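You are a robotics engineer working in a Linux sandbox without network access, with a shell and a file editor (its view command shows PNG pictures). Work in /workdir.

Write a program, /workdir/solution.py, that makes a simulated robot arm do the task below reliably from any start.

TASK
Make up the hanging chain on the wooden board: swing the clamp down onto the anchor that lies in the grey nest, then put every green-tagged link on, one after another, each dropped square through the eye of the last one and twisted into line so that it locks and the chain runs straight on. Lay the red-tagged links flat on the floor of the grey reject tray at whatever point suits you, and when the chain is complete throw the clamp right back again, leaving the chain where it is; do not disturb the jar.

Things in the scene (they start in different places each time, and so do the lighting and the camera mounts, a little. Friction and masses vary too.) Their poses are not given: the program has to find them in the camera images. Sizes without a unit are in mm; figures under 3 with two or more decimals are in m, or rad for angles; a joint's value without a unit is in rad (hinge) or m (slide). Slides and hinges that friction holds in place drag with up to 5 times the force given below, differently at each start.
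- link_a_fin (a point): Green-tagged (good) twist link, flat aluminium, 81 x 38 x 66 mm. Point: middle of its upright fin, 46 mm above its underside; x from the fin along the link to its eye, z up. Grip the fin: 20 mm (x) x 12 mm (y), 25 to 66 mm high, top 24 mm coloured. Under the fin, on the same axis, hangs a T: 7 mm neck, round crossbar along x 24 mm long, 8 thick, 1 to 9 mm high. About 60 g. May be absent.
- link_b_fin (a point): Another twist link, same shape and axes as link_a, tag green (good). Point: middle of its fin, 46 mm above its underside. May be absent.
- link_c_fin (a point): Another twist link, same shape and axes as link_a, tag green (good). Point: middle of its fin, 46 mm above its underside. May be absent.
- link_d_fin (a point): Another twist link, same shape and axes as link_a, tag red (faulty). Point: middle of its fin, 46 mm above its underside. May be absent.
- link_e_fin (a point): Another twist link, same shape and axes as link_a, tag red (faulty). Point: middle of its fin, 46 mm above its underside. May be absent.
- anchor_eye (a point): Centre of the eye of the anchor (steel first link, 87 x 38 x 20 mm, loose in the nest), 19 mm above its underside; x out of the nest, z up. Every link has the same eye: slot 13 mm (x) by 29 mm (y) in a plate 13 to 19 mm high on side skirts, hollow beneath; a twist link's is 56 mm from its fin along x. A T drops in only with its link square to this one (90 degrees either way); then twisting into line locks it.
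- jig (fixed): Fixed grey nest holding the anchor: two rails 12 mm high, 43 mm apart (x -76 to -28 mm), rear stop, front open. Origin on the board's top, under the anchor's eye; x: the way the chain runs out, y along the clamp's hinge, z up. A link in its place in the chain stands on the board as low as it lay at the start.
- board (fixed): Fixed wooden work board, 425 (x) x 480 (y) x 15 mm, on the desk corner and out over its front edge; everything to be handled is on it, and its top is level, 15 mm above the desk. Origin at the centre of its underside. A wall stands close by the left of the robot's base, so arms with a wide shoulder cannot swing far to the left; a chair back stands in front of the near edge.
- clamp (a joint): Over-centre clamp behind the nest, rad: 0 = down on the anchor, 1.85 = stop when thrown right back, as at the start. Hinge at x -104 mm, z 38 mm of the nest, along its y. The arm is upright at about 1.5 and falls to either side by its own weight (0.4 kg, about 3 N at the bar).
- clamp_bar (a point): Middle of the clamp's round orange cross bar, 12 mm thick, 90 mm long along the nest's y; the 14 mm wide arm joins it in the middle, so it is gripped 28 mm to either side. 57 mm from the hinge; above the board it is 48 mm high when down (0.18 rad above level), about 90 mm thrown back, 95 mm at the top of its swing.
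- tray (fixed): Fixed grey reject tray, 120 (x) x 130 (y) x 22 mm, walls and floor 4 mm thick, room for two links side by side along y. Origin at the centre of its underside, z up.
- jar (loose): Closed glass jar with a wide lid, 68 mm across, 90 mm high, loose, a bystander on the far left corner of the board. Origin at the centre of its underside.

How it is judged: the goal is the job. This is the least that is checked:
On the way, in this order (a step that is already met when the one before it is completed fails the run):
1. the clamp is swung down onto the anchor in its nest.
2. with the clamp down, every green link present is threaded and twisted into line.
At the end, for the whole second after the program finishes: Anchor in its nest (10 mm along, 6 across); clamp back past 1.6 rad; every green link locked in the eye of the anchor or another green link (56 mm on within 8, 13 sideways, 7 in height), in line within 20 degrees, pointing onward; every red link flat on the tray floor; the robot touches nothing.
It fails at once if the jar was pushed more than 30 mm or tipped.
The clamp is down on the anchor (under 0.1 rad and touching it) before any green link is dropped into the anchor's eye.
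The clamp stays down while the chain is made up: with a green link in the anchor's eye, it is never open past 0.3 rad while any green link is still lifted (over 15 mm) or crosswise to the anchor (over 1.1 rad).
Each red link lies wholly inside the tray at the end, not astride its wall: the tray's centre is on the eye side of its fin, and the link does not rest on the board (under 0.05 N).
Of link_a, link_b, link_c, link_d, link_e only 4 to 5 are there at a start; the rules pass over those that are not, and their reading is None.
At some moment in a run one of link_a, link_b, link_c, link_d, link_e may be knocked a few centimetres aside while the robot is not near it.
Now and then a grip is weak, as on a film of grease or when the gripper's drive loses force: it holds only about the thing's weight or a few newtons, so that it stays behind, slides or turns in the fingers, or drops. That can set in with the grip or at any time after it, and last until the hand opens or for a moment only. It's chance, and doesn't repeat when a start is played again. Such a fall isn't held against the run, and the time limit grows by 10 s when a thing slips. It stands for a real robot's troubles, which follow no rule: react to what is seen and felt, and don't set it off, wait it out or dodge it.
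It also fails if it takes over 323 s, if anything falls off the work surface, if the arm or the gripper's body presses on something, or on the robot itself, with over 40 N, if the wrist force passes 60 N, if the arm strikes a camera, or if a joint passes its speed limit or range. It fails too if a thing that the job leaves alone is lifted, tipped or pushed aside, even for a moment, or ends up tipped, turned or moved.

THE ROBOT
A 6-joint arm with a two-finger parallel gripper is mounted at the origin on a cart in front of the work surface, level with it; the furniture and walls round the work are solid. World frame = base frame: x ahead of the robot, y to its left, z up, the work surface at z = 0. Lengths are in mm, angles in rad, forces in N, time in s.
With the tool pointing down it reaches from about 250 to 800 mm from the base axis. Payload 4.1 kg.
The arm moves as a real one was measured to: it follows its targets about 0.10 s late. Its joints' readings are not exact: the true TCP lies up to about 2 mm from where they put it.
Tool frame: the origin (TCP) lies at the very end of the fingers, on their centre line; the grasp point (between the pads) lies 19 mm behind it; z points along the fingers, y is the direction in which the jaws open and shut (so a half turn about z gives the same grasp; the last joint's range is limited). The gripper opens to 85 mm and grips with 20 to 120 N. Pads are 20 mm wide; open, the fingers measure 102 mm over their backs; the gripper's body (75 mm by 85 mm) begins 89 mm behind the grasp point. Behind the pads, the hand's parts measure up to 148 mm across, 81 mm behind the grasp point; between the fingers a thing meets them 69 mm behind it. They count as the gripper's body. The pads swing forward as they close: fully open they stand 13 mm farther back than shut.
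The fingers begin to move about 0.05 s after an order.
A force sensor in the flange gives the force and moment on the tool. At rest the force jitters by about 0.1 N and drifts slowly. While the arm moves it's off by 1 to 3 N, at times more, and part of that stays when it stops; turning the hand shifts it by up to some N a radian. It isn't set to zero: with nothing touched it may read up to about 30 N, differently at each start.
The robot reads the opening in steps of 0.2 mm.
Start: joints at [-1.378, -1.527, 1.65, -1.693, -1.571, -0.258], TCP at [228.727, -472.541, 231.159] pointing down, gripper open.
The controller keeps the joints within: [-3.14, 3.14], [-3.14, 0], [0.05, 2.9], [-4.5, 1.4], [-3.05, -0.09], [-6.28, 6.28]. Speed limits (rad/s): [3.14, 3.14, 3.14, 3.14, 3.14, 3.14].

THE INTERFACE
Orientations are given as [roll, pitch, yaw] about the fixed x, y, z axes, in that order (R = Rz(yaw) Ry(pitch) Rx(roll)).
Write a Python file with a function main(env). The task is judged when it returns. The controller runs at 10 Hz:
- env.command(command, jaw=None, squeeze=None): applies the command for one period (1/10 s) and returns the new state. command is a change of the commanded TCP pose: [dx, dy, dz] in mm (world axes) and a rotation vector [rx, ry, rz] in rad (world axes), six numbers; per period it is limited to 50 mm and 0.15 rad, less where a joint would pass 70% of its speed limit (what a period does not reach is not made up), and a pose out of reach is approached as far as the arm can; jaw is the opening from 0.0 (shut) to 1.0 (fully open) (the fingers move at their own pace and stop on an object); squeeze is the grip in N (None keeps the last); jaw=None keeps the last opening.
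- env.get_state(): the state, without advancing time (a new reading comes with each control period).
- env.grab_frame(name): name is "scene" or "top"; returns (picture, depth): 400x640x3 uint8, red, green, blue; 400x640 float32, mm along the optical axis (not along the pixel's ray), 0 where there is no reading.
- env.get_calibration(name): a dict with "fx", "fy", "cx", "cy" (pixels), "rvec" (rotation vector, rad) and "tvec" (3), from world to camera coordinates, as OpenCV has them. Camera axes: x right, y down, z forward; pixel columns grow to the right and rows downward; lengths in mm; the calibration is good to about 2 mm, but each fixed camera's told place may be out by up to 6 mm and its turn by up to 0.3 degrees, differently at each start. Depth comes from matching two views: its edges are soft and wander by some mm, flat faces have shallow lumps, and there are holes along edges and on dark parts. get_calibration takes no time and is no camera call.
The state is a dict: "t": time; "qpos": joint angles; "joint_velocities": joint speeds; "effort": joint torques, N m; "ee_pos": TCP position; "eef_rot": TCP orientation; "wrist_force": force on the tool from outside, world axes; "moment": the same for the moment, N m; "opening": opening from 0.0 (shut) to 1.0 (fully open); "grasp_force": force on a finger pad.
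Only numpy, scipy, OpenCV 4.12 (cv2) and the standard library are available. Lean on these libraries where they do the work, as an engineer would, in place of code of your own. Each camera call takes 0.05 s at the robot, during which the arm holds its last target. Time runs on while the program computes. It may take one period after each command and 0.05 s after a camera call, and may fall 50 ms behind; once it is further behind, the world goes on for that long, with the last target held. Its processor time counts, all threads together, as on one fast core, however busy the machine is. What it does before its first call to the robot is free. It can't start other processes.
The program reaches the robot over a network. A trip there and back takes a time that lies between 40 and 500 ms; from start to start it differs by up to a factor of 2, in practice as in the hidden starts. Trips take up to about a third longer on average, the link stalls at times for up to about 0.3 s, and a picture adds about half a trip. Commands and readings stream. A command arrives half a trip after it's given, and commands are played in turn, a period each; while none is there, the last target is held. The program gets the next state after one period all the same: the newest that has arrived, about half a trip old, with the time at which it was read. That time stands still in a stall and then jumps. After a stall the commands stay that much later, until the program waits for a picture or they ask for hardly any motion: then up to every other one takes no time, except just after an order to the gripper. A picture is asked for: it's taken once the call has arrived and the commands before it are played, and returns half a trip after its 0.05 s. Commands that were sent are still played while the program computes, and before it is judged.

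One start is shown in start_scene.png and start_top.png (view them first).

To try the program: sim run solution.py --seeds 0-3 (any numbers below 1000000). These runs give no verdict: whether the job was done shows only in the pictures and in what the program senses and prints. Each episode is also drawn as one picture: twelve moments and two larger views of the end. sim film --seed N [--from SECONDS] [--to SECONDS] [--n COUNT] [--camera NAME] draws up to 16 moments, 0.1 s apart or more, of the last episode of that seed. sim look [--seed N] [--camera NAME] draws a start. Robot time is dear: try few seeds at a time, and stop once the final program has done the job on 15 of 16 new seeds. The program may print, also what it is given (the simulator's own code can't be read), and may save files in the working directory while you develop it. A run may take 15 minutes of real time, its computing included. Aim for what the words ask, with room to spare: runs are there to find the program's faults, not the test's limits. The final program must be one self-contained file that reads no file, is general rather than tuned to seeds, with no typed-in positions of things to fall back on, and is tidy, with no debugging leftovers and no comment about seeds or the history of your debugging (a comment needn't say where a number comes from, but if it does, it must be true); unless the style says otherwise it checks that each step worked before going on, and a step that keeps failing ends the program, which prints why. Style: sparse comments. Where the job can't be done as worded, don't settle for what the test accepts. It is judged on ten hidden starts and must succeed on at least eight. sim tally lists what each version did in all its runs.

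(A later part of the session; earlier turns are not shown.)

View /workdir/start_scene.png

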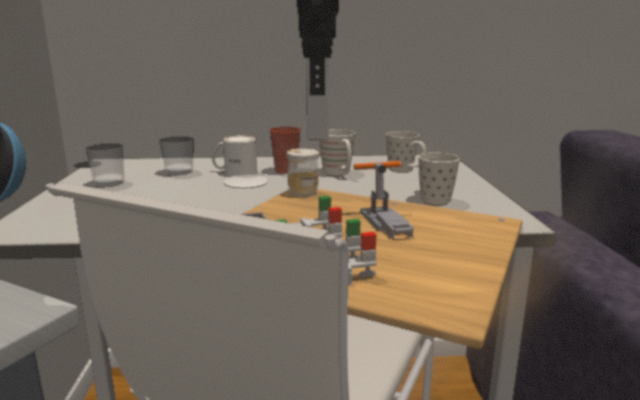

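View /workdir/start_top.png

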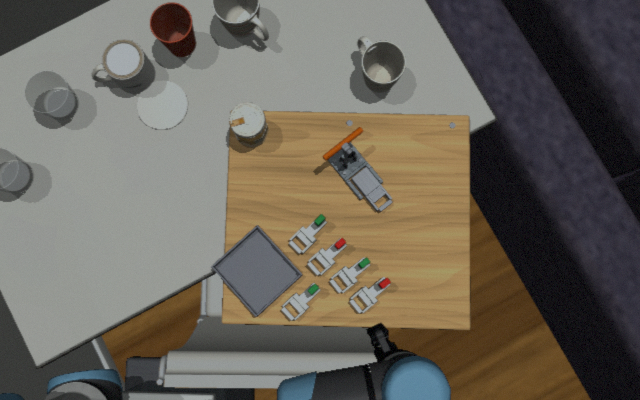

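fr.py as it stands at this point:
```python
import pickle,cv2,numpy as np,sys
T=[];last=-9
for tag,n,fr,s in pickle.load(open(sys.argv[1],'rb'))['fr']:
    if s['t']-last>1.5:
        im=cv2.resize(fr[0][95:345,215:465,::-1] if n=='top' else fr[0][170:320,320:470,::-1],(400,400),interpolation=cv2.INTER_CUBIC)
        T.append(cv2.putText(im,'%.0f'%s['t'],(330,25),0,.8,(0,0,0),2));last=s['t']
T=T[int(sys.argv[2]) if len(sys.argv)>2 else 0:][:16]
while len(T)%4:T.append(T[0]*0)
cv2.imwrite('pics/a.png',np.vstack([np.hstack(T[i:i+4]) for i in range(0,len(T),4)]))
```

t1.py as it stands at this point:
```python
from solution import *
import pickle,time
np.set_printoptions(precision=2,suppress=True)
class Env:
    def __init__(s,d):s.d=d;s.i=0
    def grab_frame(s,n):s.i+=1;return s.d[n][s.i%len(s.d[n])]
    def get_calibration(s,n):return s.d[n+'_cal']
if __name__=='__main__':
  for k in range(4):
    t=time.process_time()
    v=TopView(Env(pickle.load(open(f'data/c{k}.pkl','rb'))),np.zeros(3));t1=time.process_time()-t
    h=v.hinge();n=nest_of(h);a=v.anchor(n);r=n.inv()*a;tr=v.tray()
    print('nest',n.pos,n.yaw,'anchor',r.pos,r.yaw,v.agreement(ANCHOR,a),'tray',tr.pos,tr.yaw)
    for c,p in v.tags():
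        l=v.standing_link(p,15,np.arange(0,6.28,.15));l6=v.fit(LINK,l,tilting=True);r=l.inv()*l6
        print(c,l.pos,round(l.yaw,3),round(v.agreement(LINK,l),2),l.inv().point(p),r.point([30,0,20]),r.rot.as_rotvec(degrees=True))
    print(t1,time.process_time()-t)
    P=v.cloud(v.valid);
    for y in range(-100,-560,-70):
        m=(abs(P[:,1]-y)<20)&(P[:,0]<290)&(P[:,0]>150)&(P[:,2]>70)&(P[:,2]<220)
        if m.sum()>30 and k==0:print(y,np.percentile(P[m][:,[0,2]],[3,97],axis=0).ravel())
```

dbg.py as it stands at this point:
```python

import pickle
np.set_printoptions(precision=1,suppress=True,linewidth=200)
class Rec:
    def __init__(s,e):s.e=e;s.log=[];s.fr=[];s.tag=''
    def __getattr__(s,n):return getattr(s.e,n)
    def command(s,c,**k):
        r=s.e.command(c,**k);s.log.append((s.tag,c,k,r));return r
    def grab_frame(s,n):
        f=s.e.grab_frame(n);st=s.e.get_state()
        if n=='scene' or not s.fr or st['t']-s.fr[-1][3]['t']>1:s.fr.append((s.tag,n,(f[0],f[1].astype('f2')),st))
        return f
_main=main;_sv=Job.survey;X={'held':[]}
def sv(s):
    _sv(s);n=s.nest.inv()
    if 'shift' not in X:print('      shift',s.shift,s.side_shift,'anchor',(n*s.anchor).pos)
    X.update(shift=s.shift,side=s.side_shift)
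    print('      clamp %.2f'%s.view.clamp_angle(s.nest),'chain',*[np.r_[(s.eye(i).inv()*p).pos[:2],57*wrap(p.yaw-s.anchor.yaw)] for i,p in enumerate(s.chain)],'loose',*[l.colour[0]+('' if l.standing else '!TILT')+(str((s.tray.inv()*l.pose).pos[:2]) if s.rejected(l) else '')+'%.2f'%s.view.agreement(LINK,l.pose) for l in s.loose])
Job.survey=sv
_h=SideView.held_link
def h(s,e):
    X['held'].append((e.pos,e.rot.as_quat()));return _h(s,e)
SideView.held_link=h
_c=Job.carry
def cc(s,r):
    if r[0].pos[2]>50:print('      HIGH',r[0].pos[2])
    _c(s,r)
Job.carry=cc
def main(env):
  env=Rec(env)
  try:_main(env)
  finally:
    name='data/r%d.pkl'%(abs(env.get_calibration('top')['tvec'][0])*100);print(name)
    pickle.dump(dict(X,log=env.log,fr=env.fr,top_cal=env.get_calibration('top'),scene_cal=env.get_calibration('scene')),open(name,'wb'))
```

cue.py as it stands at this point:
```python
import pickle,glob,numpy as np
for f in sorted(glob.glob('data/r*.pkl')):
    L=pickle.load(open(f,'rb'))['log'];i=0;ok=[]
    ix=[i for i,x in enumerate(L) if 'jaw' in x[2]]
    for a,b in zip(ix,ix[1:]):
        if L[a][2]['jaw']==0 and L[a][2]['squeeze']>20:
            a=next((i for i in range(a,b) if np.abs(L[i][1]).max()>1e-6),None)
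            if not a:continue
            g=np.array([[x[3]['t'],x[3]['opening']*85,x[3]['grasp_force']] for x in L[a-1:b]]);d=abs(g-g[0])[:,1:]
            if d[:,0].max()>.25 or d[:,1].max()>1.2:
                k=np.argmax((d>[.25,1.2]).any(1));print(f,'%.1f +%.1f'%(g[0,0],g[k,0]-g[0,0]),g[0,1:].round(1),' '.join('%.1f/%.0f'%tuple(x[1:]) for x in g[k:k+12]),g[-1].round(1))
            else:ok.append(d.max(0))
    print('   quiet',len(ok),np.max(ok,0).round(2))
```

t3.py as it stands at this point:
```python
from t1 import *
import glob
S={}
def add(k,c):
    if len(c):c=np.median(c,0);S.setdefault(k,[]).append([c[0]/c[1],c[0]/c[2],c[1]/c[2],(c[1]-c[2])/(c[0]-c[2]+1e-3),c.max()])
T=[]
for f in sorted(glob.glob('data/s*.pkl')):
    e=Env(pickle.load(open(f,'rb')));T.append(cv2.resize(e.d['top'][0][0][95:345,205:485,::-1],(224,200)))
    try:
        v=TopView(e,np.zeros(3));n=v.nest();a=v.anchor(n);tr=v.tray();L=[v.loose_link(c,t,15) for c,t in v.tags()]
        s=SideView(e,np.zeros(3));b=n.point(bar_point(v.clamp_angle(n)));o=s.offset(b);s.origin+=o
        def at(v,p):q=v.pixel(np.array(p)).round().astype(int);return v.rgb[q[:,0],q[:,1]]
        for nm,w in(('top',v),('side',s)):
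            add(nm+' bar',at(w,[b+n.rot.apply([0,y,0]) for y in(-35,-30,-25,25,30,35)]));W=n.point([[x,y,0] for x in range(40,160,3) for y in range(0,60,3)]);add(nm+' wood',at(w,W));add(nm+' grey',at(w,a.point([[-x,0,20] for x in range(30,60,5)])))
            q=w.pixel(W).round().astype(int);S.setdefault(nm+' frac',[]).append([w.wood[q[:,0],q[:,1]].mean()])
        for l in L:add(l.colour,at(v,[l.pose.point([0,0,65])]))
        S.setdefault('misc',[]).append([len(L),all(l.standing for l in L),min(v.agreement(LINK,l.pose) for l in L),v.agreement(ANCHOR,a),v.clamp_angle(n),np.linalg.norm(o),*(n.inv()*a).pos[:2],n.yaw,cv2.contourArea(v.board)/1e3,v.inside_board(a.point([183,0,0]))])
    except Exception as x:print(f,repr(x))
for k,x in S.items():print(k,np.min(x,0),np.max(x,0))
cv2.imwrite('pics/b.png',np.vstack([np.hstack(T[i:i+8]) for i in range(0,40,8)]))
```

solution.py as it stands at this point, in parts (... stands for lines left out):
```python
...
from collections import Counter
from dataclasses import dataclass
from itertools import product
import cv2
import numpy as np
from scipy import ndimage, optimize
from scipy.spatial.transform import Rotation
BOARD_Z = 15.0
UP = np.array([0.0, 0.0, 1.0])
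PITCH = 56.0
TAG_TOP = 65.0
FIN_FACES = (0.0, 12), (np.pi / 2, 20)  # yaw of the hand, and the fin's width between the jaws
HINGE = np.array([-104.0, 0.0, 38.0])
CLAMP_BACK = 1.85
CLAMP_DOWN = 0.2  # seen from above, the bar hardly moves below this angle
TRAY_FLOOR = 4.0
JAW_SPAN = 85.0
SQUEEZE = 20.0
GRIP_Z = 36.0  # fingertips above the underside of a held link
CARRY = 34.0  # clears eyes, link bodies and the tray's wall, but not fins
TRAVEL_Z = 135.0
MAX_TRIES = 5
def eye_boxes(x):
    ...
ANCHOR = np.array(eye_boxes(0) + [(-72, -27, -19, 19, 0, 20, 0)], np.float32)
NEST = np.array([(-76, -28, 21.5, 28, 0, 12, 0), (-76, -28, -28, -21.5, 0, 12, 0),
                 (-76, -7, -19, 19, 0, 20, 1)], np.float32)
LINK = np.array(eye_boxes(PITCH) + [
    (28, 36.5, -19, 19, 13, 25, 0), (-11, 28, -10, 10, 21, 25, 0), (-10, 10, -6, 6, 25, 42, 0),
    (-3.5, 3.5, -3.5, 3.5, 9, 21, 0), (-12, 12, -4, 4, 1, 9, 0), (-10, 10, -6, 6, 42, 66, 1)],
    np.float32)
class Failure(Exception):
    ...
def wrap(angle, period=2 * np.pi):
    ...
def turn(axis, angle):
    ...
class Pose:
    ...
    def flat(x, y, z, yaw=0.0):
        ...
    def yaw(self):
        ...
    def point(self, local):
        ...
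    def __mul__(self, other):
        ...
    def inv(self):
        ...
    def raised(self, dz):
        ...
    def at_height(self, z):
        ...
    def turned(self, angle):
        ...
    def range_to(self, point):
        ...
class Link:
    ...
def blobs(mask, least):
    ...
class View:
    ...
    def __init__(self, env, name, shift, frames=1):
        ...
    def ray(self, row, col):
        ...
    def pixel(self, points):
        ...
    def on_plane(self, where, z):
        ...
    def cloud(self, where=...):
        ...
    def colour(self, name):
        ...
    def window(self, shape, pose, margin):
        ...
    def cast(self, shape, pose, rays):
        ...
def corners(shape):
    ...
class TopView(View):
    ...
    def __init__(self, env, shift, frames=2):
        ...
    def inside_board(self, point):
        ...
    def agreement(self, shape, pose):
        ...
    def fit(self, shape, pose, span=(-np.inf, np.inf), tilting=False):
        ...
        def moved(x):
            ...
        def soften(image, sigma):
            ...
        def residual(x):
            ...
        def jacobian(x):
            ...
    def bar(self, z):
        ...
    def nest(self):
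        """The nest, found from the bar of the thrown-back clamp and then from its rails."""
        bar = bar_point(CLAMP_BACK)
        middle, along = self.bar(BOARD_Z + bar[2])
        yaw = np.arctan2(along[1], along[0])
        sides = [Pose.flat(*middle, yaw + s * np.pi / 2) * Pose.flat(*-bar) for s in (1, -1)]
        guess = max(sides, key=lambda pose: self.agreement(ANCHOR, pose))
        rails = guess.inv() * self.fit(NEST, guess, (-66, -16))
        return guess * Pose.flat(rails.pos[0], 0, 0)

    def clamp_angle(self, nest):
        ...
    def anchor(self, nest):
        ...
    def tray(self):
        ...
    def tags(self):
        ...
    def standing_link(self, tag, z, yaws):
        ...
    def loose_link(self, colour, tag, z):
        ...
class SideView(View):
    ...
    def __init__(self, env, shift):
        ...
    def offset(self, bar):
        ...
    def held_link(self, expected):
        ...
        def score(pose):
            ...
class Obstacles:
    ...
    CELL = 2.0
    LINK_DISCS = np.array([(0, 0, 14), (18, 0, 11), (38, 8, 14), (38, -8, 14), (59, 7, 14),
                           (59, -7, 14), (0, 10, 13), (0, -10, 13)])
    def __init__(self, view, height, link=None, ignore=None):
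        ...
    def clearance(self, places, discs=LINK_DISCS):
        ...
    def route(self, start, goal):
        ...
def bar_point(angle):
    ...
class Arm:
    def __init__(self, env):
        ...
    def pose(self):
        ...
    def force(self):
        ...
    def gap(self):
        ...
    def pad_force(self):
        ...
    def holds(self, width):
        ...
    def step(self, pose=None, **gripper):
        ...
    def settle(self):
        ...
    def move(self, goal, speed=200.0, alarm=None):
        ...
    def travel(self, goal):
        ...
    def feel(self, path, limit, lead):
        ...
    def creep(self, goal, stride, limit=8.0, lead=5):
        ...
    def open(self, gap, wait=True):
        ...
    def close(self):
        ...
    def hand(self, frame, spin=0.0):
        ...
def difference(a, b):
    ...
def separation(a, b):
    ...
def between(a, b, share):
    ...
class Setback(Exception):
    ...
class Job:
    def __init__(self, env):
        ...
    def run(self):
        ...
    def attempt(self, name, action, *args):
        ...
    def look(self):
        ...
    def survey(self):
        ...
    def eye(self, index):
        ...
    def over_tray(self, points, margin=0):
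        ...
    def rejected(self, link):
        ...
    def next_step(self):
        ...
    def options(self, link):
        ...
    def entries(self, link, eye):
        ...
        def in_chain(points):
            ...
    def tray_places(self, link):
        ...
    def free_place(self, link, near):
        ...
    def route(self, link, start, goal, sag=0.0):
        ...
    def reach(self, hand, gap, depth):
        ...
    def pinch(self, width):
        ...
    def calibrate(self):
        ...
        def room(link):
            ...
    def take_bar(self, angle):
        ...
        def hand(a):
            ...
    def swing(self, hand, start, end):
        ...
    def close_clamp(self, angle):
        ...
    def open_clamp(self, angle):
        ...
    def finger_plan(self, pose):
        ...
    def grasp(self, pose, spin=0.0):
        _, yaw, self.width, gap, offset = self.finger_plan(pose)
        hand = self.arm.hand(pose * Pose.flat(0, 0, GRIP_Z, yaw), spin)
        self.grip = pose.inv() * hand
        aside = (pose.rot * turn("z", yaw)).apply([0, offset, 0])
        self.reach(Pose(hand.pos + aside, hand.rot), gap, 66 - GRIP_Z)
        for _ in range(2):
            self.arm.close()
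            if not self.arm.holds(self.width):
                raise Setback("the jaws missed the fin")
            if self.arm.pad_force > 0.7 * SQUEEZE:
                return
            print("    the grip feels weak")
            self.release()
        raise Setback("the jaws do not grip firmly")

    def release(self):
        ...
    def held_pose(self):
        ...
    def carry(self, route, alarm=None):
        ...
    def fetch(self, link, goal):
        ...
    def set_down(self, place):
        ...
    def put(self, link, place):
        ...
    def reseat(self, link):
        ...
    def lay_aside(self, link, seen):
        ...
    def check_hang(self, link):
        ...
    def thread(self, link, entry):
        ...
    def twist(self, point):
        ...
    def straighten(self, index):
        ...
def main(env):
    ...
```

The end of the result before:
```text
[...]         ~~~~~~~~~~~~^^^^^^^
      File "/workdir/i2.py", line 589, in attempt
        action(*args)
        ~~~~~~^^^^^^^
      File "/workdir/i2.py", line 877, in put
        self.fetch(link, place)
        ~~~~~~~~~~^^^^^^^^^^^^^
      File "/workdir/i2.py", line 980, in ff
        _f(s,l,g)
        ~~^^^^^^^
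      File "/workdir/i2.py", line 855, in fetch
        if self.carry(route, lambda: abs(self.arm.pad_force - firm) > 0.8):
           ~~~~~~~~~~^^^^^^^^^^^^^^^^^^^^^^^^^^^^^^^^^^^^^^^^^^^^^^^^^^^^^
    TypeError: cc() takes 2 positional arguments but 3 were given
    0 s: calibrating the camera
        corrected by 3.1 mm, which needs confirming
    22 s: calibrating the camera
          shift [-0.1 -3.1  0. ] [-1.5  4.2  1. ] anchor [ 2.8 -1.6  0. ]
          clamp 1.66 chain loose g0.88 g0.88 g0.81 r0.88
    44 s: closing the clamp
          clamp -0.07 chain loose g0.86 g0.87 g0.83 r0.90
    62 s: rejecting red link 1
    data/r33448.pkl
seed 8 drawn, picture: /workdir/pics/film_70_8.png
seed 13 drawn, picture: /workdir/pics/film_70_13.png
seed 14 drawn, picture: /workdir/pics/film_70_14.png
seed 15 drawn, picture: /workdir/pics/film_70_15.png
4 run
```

```bash
cd /workdir; sed -i 's/def cc(s,r):/def cc(s,r,*a):/; s/    _c(s,r)/    return _c(s,r,*a)/' dbg.py; python3 - <<'E'
s=open('solution.py').read()
def R(a,b):
    global s
    assert s.count(a)==1,a
    s=s.replace(a,b)
R("bar = bar_point(CLAMP_BACK)\n","bar = bar_point(CLAMP_BACK - 0.1)  # friction can hold it short of its stop\n")
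R('''        rails = guess.inv() * self.fit(NEST, guess, (-66, -16))
        return guess * Pose.flat(rails.pos[0], 0, 0)
''','''        for _ in range(2):
            rails = nest.inv() * self.fit(NEST, nest, (-66, -16))
            nest = nest * Pose.flat(rails.pos[0], 0, 0)
        return nest
''');R("guess = max(sides","nest = max(sides")
open('solution.py','w').write(s)
E
python3 t3.py | grep -A2 -E "Fail|Err|misc"
cat solution.py dbg.py inj1.py > i1.py; cat solution.py dbg.py inj2.py > i2.py; sim run i1.py --seeds 12 | tee o.txt; grep -q Traceback o.txt || sim run i2.py --seeds 8,13,14,15
```

```text
misc [  4.     1.     0.81   0.88   1.68   1.35  -0.68  -1.32  -2.5  197.17
  26.27] [  5.     1.     0.86   0.93   1.84  13.83   4.97   1.78  -2.3  200.27
  68.22]
seed 12: stopped at 129.92 s: the arm or the gripper's body pressed on something with over 40 N (arm upper on wall_jog_1_c0) (129.92 s, 7.12 s of it while the program computed)
  peaks (forces smoothed over 0.04 s; joint_speed as a share of its limit): {'wrist_N': 2.97, 'joint_speed': 0.57}
  printed:
    0 s: calibrating the camera
        corrected by 4.6 mm, which needs confirming
    22 s: calibrating the camera
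          shift [-0.5 -4.5  0. ] [-0.  -0.2 -0.4] anchor [ 1.4 -1.1  0. ]
          clamp 1.67 chain loose g0.86 g0.86 g0.86 r0.85 r0.86
    43 s: closing the clamp
          clamp -0.10 chain loose g0.85 g0.87 g0.87 r0.86 r0.87
    61 s: rejecting red link 1
        the grip feels weak
          clamp -0.10 chain loose g0.86 g0.86 g0.88 r[-27.7  28.4]0.78 r0.87
    81 s: threading link 1
          clamp -0.10 chain [ 0.5 -0.  -0. ] loose g0.85 g0.87 r[-27.7  28.4]0.79 r0.87
    107 s: rejecting red link 2
        the grip feels weak
seed 12 drawn, picture: /workdir/pics/film_71_12.png
1 run
seed 8: ran (202.71 s, 10.19 s of it while the program computed)
  peaks (forces smoothed over 0.04 s; joint_speed as a share of its limit): {'wrist_N': 15.78, 'joint_speed': 0.59}
  printed:
    0 s: calibrating the camera
        corrected by 2.3 mm, which needs confirming
    22 s: calibrating the camera
          shift [0.5 2.3 0. ] [-1.3  0.3 -3.3] anchor [ 4.3 -1.2  0. ]
          clamp 1.84 chain loose g0.89 g0.87 r0.89 r0.87
    42 s: closing the clamp
          clamp -0.06 chain loose g0.89 g0.87 r0.89 r0.87
    59 s: threading link 1
        the link was felt to slip in the fingers
          clamp -0.07 chain loose g0.88 g0.88 r0.87 r0.86
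    75 s: threading link 1
          clamp -0.07 chain [-0.   0.1  0.2] loose g0.89 r0.88 r0.87
    98 s: rejecting red link 1
        INJECTED DROP [-25.4  -8.8   0. ]
          clamp -0.07 chain [-0.   0.1  0.2] loose g0.89 r!TILT0.78 r0.87
    114 s: rejecting red link 1
        the grip feels weak
          HIGH 69.0
          clamp -0.07 chain [-0.   0.1  0.2] loose g0.90 r[-28.7  28.1]0.83 r0.87
    135 s: rejecting red link 2
          HIGH 91.0
          clamp -0.06 chain [-0.   0.1  0.2] loose g0.88 r[-27.1 -28.2]0.84 r[-28.7  28.1]0.83
    157 s: threading link 2
          clamp -0.07 chain [0.4 0.1 0. ] [-0.5  0.   0.2] loose r[-27.1 -28.2]0.82 r[-28.7  28.1]0.82
    181 s: throwing the clamp back
          clamp 1.86 chain [ 0.3  0.1 -0.1] [-0.5  0.2  0.2] loose r[-27.1 -28.2]0.83 r[-28.7  28.1]0.83
    done: chain made up, red links in the tray, clamp thrown back
    data/r34195.pkl
seed 13: ran (267.52 s, 16.18 s of it while the program computed)
  peaks (forces smoothed over 0.04 s; joint_speed as a share of its limit): {'wrist_N': 13.07, 'joint_speed': 0.59}
  printed:
    0 s: calibrating the camera
        corrected by 5.0 mm, which needs confirming
    22 s: calibrating the camera
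          shift [-4.7 -1.8  0. ] [-0.5 -0.9 -2.3] anchor [0.1 0.7 0. ]
          clamp 1.66 chain loose g0.88 g0.88 g0.87 r0.87 r0.88
    42 s: closing the clamp
          clamp -0.06 chain loose g0.88 g0.87 g0.88 r0.87 r0.88
    59 s: rejecting red link 1
        the link was felt to slip in the fingers
          clamp -0.06 chain loose g0.88 g0.87 g0.88 r0.88 r0.89
    74 s: rejecting red link 1
          clamp -0.06 chain loose g0.89 g0.86 g0.88 r[-27.   28.5]0.85 r0.88
    92 s: threading link 1
        INJECTED DROP [-2.4 -4.7  0. ]
          clamp -0.06 chain [ -0.1   1.3 -90.8] loose g0.88 g0.87 r[-26.9  28.8]0.82 r0.88
    107 s: straightening link 1
          clamp -0.06 chain [ 0.1  0.4 -0.1] loose g0.87 g0.85 r[-26.9  28.8]0.84 r0.89
    123 s: rejecting red link 2
          clamp -0.06 chain [ 0.1  0.4 -0.2] loose g0.89 g0.87 r[-26.9 -28. ]0.84 r[-26.9  28.7]0.83
    141 s: threading link 2
        the link was felt to slip in the fingers
          clamp -0.07 chain [ 0.1  0.4 -0.2] loose g0.87 g0.87 r[-26.9 -27.5]0.83 r[-26.9  28.7]0.84
    153 s: threading link 2
          clamp -0.07 chain [ 0.7  0.3 -0.3] [-0.4  0.4 -0.2] loose g0.86 r[-26.9 -27.7]0.84 r[-26.9  28.8]0.82
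    176 s: threading link 3
        INJECTED DROP [-8.2 12.4  0. ]
          clamp -0.06 chain [ 0.7  0.3 -0.2] [-0.4  0.4  0. ] loose g!TILT0.85 r[-26.9 -27.7]0.83 r[-26.9  28.7]0.84
    192 s: setting a link down clear
          HIGH 69.0
          clamp -0.06 chain [ 0.6  0.3 -0.2] [-0.2  0.3  0.2] loose g0.89 r[-27.  -27.8]0.85 r[-27.   28.7]0.84
    211 s: threading link 3
        the link was felt to slip in the fingers
          clamp -0.06 chain [ 0.6  0.4 -0.2] [-0.2  0.2  0.2] loose g0.89 r[-26.9 -27.7]0.83 r[-26.9  28.6]0.84
    222 s: threading link 3
          clamp -0.05 chain [ 0.7  0.4 -0.2] [0.2 0.3 0.1] [ 0.2  0.2 -0.1] loose r[-26.9 -27.8]0.80 r[-26.9  28.8]0.82
    244 s: throwing the clamp back
          clamp 1.85 chain [ 0.7  0.3 -0.1] [0.2 0.3 0.2] [ 0.2  0.1 -0.1] loose r[-26.9 -27.4]0.83 r[-26.9  28.8]0.82
    done: chain made up, red links in the tray, clamp thrown back
    data/r32781.pkl
seed 14: stopped at 164.12 s: the force at the wrist passed 60 N (164.12 s, 11.65 s of it while the program computed)
  peaks (forces smoothed over 0.04 s; joint_speed as a share of its limit): {'wrist_N': 60.59, 'joint_speed': 0.49}
  printed:
    0 s: calibrating the camera
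        corrected by 5.9 mm, which needs confirming
    20 s: calibrating the camera
          shift [ 0.7 -5.6  0. ] [ 0.6 -3.5 -3. ] anchor [ 3.  -0.5 -0. ]
          clamp 1.69 chain loose g0.88 g0.86 g0.88 r0.89 r0.87
    39 s: closing the clamp
          clamp -0.03 chain loose g0.89 g0.87 g0.87 r0.88 r0.87
    56 s: rejecting red link 1
        INJECTED DROP [-34.1   5.9   0. ]
          clamp -0.03 chain loose g0.89 g0.87 g0.88 r!TILT0.80 r0.87
    72 s: rejecting red link 1
        the grip feels weak
          HIGH 69.0
          HIGH 64.0
        the link was felt to slip in the fingers
          clamp -0.03 chain loose g0.89 g0.86 g0.88 r0.87 r0.88
    95 s: rejecting red link 1
          clamp -0.03 chain loose g0.88 g0.87 g0.88 r0.88 r[-27.4  29.2]0.79
    112 s: rejecting red link 2
          clamp -0.03 chain loose g0.89 g0.87 g0.89 r[-26.5 -26.9]0.84 r[-27.2  29.2]0.83
    130 s: threading link 1
        INJECTED DROP [-6.4 -0.1  0. ]
          clamp -0.03 chain loose g0.89 g!TILT0.81 g0.88 r[-26.5 -26.8]0.80 r[-27.2  29.2]0.83
    146 s: threading link 1
          HIGH 127.0
seed 15: ran (252.32 s, 11.22 s of it while the program computed)
  peaks (forces smoothed over 0.04 s; joint_speed as a share of its limit): {'wrist_N': 21.92, 'joint_speed': 0.57}
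  printed:
    0 s: calibrating the camera
        corrected by 3.1 mm, which needs confirming
    22 s: calibrating the camera
          shift [-0.1 -3.2  0. ] [-1.7  4.6  1. ] anchor [ 2.9 -1.2  0. ]
          clamp 1.66 chain loose g0.88 g0.83 g0.87 r0.89
    44 s: closing the clamp
          clamp -0.07 chain loose g0.86 g0.87 g0.84 r0.90
    62 s: rejecting red link 1
        INJECTED DROP [-32.5  -2.9   0. ]
          clamp -0.08 chain loose g0.87 g0.86 g0.82 r!TILT0.83
    78 s: rejecting red link 1
          HIGH 69.0
          clamp -0.08 chain loose g0.88 g0.86 g0.83 r[-27.4  29.4]0.83
    98 s: threading link 1
        INJECTED DROP [2.9 9.8 0. ]
          clamp -0.08 chain loose g!TILT0.85 g0.88 g0.86 r[-27.3  29.4]0.80
    114 s: threading link 1
          HIGH 127.0
          clamp -0.07 chain [-0.5 -0.3  0.3] loose g!TILT0.84 g0.87 r[-27.4  29.4]0.82
    147 s: threading link 2
          clamp -0.08 chain [-0.  -0.2  0.2] [-0.5 -0.  -0. ] loose g!TILT0.84 r[-27.3  29.4]0.82
    171 s: setting a link down clear
          HIGH 69.0
          clamp -0.08 chain [-0.1 -0.2  0. ] [-0.5  0.2 -0. ] loose g0.89 r[-27.3  29.4]0.80
    191 s: threading link 3
        the link was felt to slip in the fingers
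          clamp -0.08 chain [-0.  -0.2  0.2] [-0.5 -0.1  0.2] loose g0.87 r[-27.3  29.4]0.81
    204 s: threading link 3
          clamp -0.08 chain [-0.1 -0.2  0.1] [-0.1  0.  -0.2] [-0.3  0.5 -0.1] loose r[-27.3  29.4]0.82
    228 s: throwing the clamp back
          clamp 1.85 chain [-0.2 -0.2  0. ] [-0.   0.3 -0.2] [-0.3  0.5 -0.1] loose r[-27.3  29.4]0.82
    done: chain made up, red links in the tray, clamp thrown back
    data/r33448.pkl
seed 8 drawn, picture: /workdir/pics/film_75_8.png
seed 13 drawn, picture: /workdir/pics/film_75_13.png
seed 14 drawn, picture: /workdir/pics/film_75_14.png
seed 15 drawn, picture: /workdir/pics/film_75_15.png
4 run
```

```bash
cd /workdir; python3 fr.py data/r33448.pkl 5; python3 cue.py | grep -E "32781|33448|34195"; ls -l data/r36395.pkl data/r32848.pkl; sim film --seed 14 --from 156 --to 164.1 --n 12 --camera scene
```

View /workdir/pics/film_71_12.png

View /workdir/pics/film_75_14.png

View /workdir/pics/a.png

```text
-rw-r--r-- 1 agent agent 9298801 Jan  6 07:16 data/r32848.pkl
-rw-r--r-- 1 agent agent 9334000 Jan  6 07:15 data/r36395.pkl
picture: /workdir/pics/part_4_14.png
Traceback (most recent call last):
  File "/workdir/cue.py", line 13, in <module>
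    print('   quiet',len(ok),np.max(ok,0).round(2))
                             ~~~~~~^^^^^^
ValueError: zero-size array to reduction operation maximum which has no identity
```

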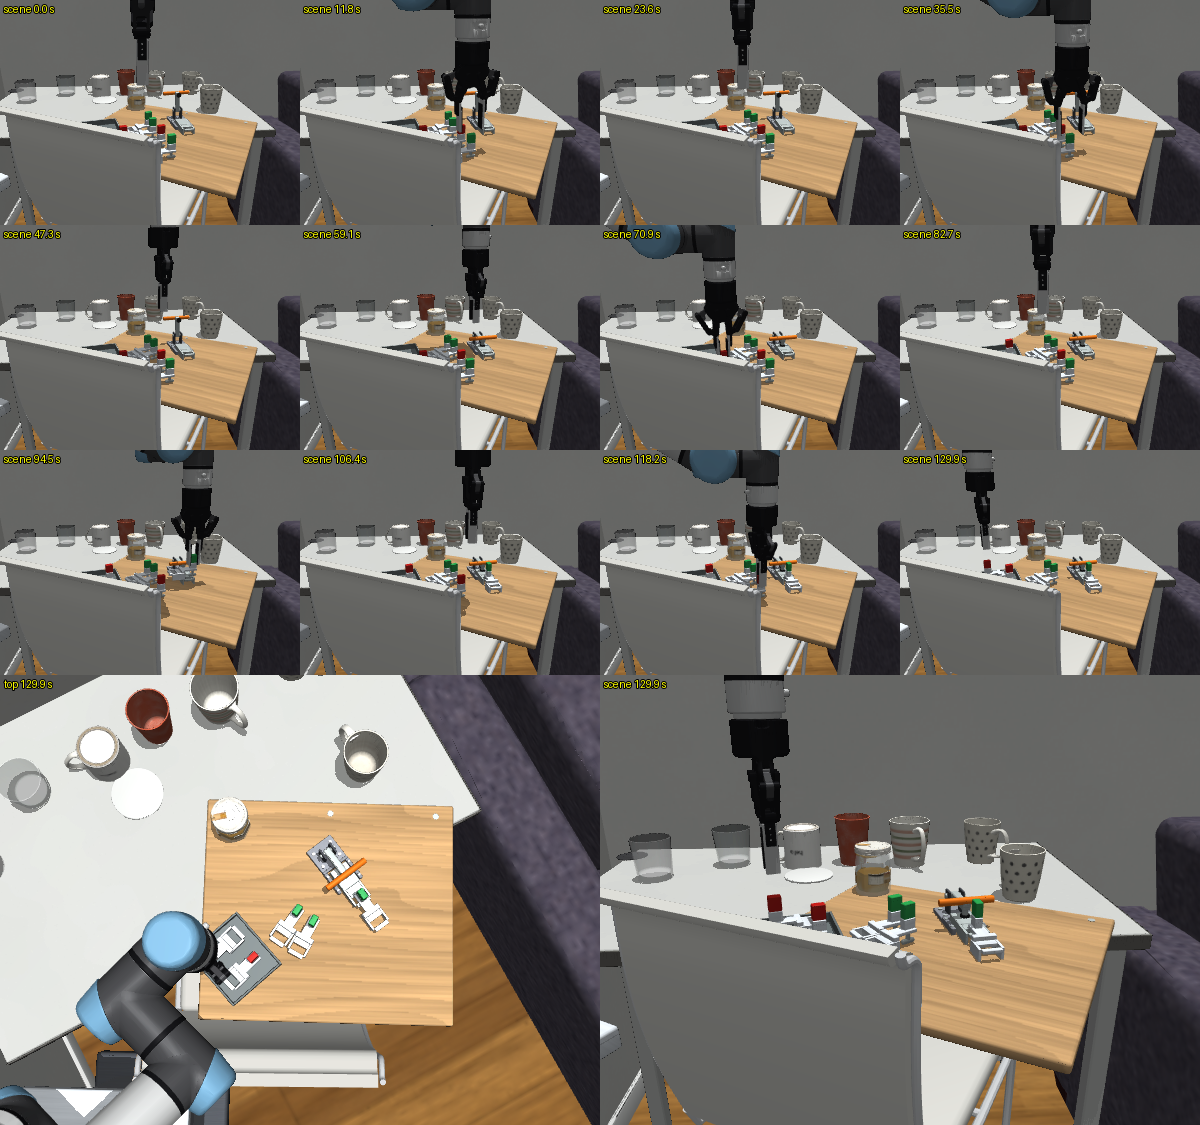

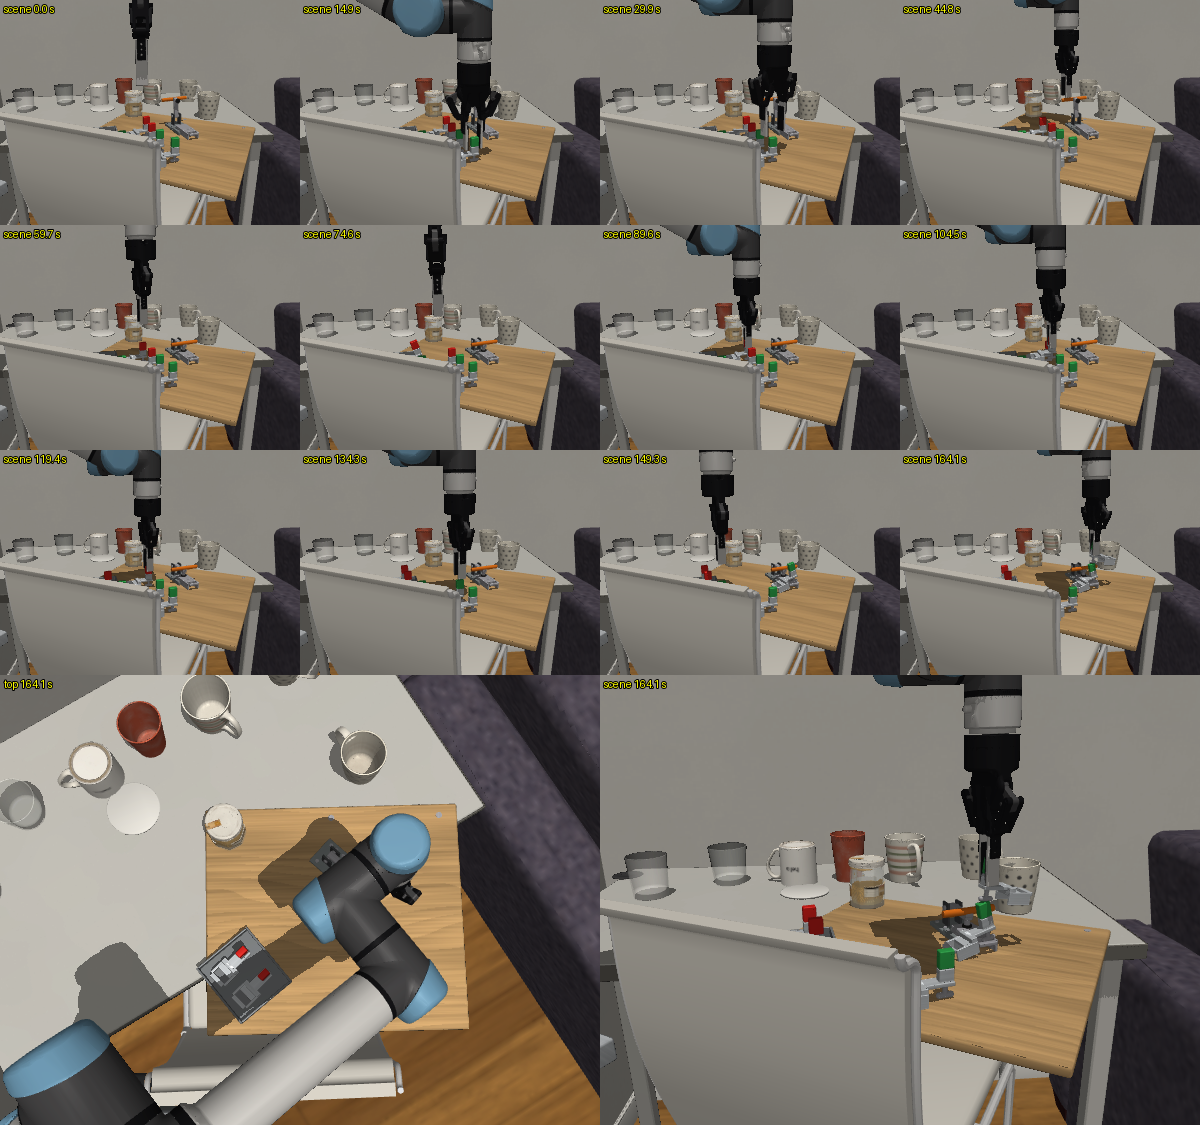

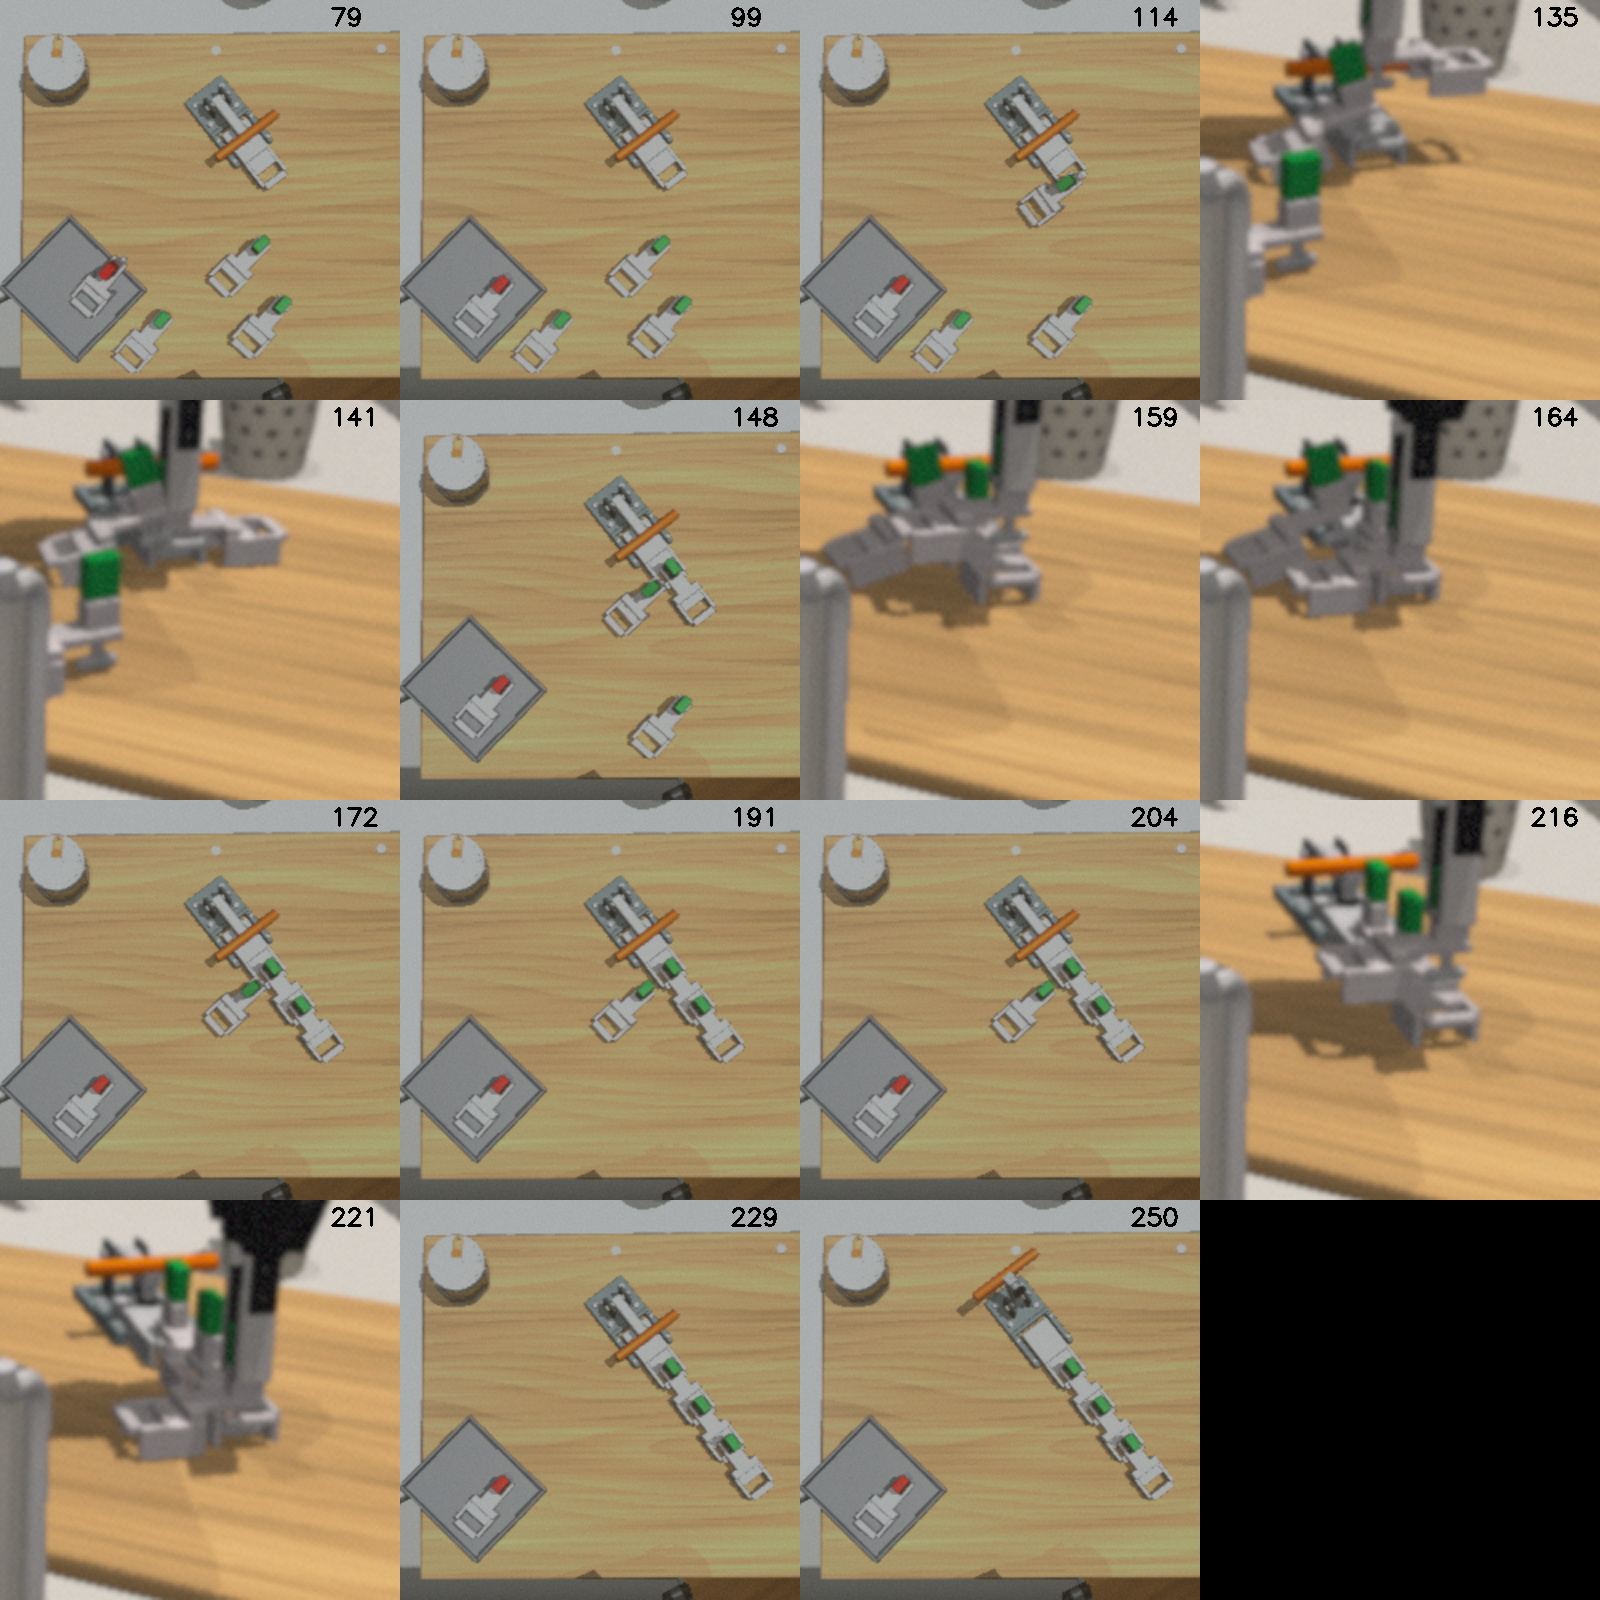

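```bash
cd /workdir; sed -i "s/\['squeeze'\]>20/['squeeze']>=20/; s/np.max(ok,0)/np.max(ok or [0],0)/" cue.py; python3 cue.py | grep -A1 -E "32781|33448|34195"; cat > t5.py <<'E'
from t1 import *
import glob
for f in sorted(glob.glob('data/r*.pkl')):
    L=[x[3] for x in pickle.load(open(f,'rb'))['log']];m=max(s['qpos'][0] for s in L);s=max((s for s in L if s['qpos'][0]>m-.002),key=lambda s:s['ee_pos'][2]);print(f,s['qpos'][:3].round(3).tolist(),s['ee_pos'])
T=[]
for f in glob.glob('data/s*.pkl'):
    v=TopView(Env(pickle.load(open(f,'rb'))),np.zeros(3));t=v.tray();T.append([*t.pos[:2],t.yaw%np.pi])
print(np.min(T,0),np.max(T,0),np.sort(np.array(T)[:,2]))
d=pickle.load(open('data/r36395.pkl','rb'));fr=d['fr'][0][2]
v=TopView(Env(dict(top=[(fr[0],fr[1].astype('f4'))],top_cal=d['top_cal'])),d['shift']);t=v.tray();print(t.pos,t.yaw,[t.point([x,y,0]) for x in(-27,27) for y in(-28,28)])
im=np.zeros((800,800,3),'u1');fs=[x for x in d['fr'] if x[1]=='scene'][0][2]
for w in(v,SideView(Env(dict(scene=[(fs[0],fs[1].astype('f4'))],scene_cal=d['scene_cal'])),d['side'])):
    P=w.cloud(w.valid);P=P[(P[:,2]>-30)&(abs(P[:,0]-300)<795)&(abs(P[:,1])<795)]
    im[((1100-P[:,0])/2).astype(int),((800-P[:,1])/2).astype(int)]=cv2.applyColorMap(np.clip(P[:,2]/2.5+30,0,255).astype('u1'),cv2.COLORMAP_TURBO)[:,0]
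cv2.circle(im,(400,550),5,(255,255,255));cv2.imwrite('pics/a.png',im)
E
python3 t5.py; sim film --seed 12 --from 122 --to 129.9 --n 8 --camera top
```

View /workdir/pics/a.png

```text
data/r32781.pkl 68.3 +0.1 [10.7 24.1] 11.7/6 11.7/5 11.7/5 11.7/5 11.7/5 10.5/27 10.5/28 10.5/28 10.5/28 10.5/28 10.5/28 10.5/28 [70.7 10.5 28.1]
data/r32781.pkl 149.0 +0.1 [10.7 24. ] 11.7/5 11.7/4 11.7/4 11.7/4 11.7/4 11.7/4 11.7/4 11.7/4 11.7/4 11.7/4 11.7/4 11.7/4 [150.2  11.7   4.1]
data/r32781.pkl 218.2 +0.1 [10.7 24.1] 11.7/5 11.7/4 11.7/4 11.7/4 11.7/4 11.7/4 11.7/4 11.7/4 11.7/4 11.7/4 11.7/4 11.7/4 [219.4  11.7   3.9]
data/r32781.pkl 253.2 +1.1 [10.3 22. ] 10.3/21 10.3/21 10.3/21 10.3/20 10.3/20 10.3/20 10.3/20 10.3/20 10.3/20 10.3/20 10.3/20 10.3/20 [255.4  10.3  19.8]
   quiet 8 [0.   0.19]
--
data/r33448.pkl 124.9 +9.6 [10.7 24.1] 10.7/26 10.7/24 10.7/24 10.7/24 10.7/24 10.7/24 10.7/24 10.7/24 10.7/24 10.7/24 10.7/24 10.7/24 [143.7  10.7  23.9]
data/r33448.pkl 199.3 +0.1 [10.9 22.3] 11.9/2 11.9/2 11.9/2 11.9/2 11.9/2 11.9/2 11.9/2 11.9/2 11.9/2 11.9/2 11.9/2 11.9/2 [200.5  11.9   2.1]
data/r33448.pkl 237.3 +1.1 [10.3 22. ] 10.3/21 10.3/21 10.3/21 10.3/20 10.3/20 10.3/20 10.3/20 10.3/20 10.3/20 10.3/20 10.3/20 10.3/20 [239.9  10.3  19.6]
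   quiet 6 [0.   0.21]
--
data/r34195.pkl 67.0 +0.5 [10.7 24.1] 11.7/5 11.7/4 10.1/27 10.1/27 10.1/27 10.1/27 10.1/27 10.1/27 10.1/27 10.1/27 10.1/27 10.1/27 [72.5 10.1 29.3]
data/r34195.pkl 188.9 +1.1 [10.3 22. ] 10.3/21 10.3/21 10.3/20 10.3/20 10.3/20 10.3/20 10.3/20 10.3/20 10.3/20 10.3/20 10.3/20 10.3/20 [191.2  10.3  19.6]
   quiet 5 [0.   0.64]
data/r32781.pkl [-0.724, -0.999, 1.304] [ 616.1  -366.11   94.06]
data/r32848.pkl [-0.75, -1.057, 1.289] [ 596.46 -372.39  134.57]
data/r33005.pkl [-0.748, -1.025, 1.237] [ 607.14 -380.62  134.99]
data/r33444.pkl [-0.738, -1.016, 1.333] [ 605.08 -369.69   93.95]
data/r33448.pkl [-0.728, -0.992, 1.293] [ 617.03 -370.33   94.03]
data/r33459.pkl [-0.745, -1.006, 1.207] [ 613.91 -383.89  135.24]
data/r33798.pkl [-0.737, -1.004, 1.208] [ 617.59 -379.23  133.71]
data/r33868.pkl [-0.726, -1.023, 1.255] [ 614.54 -366.68  126.83]
data/r33956.pkl [-0.758, -1.064, 1.304] [ 590.89 -375.21  133.09]
data/r34113.pkl [-0.74, -1.088, 1.339] [ 590.47 -357.74  133.34]
data/r34195.pkl [-0.734, -1.083, 1.333] [ 593.9  -355.68  133.25]
data/r34870.pkl [-0.745, -1.03, 1.251] [ 606.39 -377.12  133.25]
data/r35170.pkl [-0.736, -0.971, 1.259] [ 620.53 -381.07   94.01]
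data/r36196.pkl [-0.727, -1.01, 1.322] [ 611.33 -364.65   93.95]
data/r36395.pkl [-0.747, -1.052, 1.283] [ 598.98 -372.3   133.85]
data/r36726.pkl [-0.742, -1.031, 1.262] [ 606.65 -374.46  129.6 ]
[ 378.56 -257.65    0.68] [ 405.93 -225.01    2.39] [0.68 0.71 2.2  2.24 2.25 2.26 2.27 2.27 2.28 2.28 2.28 2.29 2.3  2.3
 2.31 2.31 2.32 2.33 2.33 2.34 2.34 2.34 2.34 2.34 2.35 2.35 2.35 2.35
 2.36 2.37 2.37 2.38 2.38 2.38 2.38 2.38 2.38 2.38 2.39 2.39]
[ 399.6  -233.81   19.  ] 2.324953679813925 [array([ 438.5 , -234.32,   19.  ]), array([ 397.68, -272.66,   19.  ]), array([ 401.52, -194.96,   19.  ]), array([ 360.71, -233.3 ,   19.  ])]
picture: /workdir/pics/part_5_12.png
```

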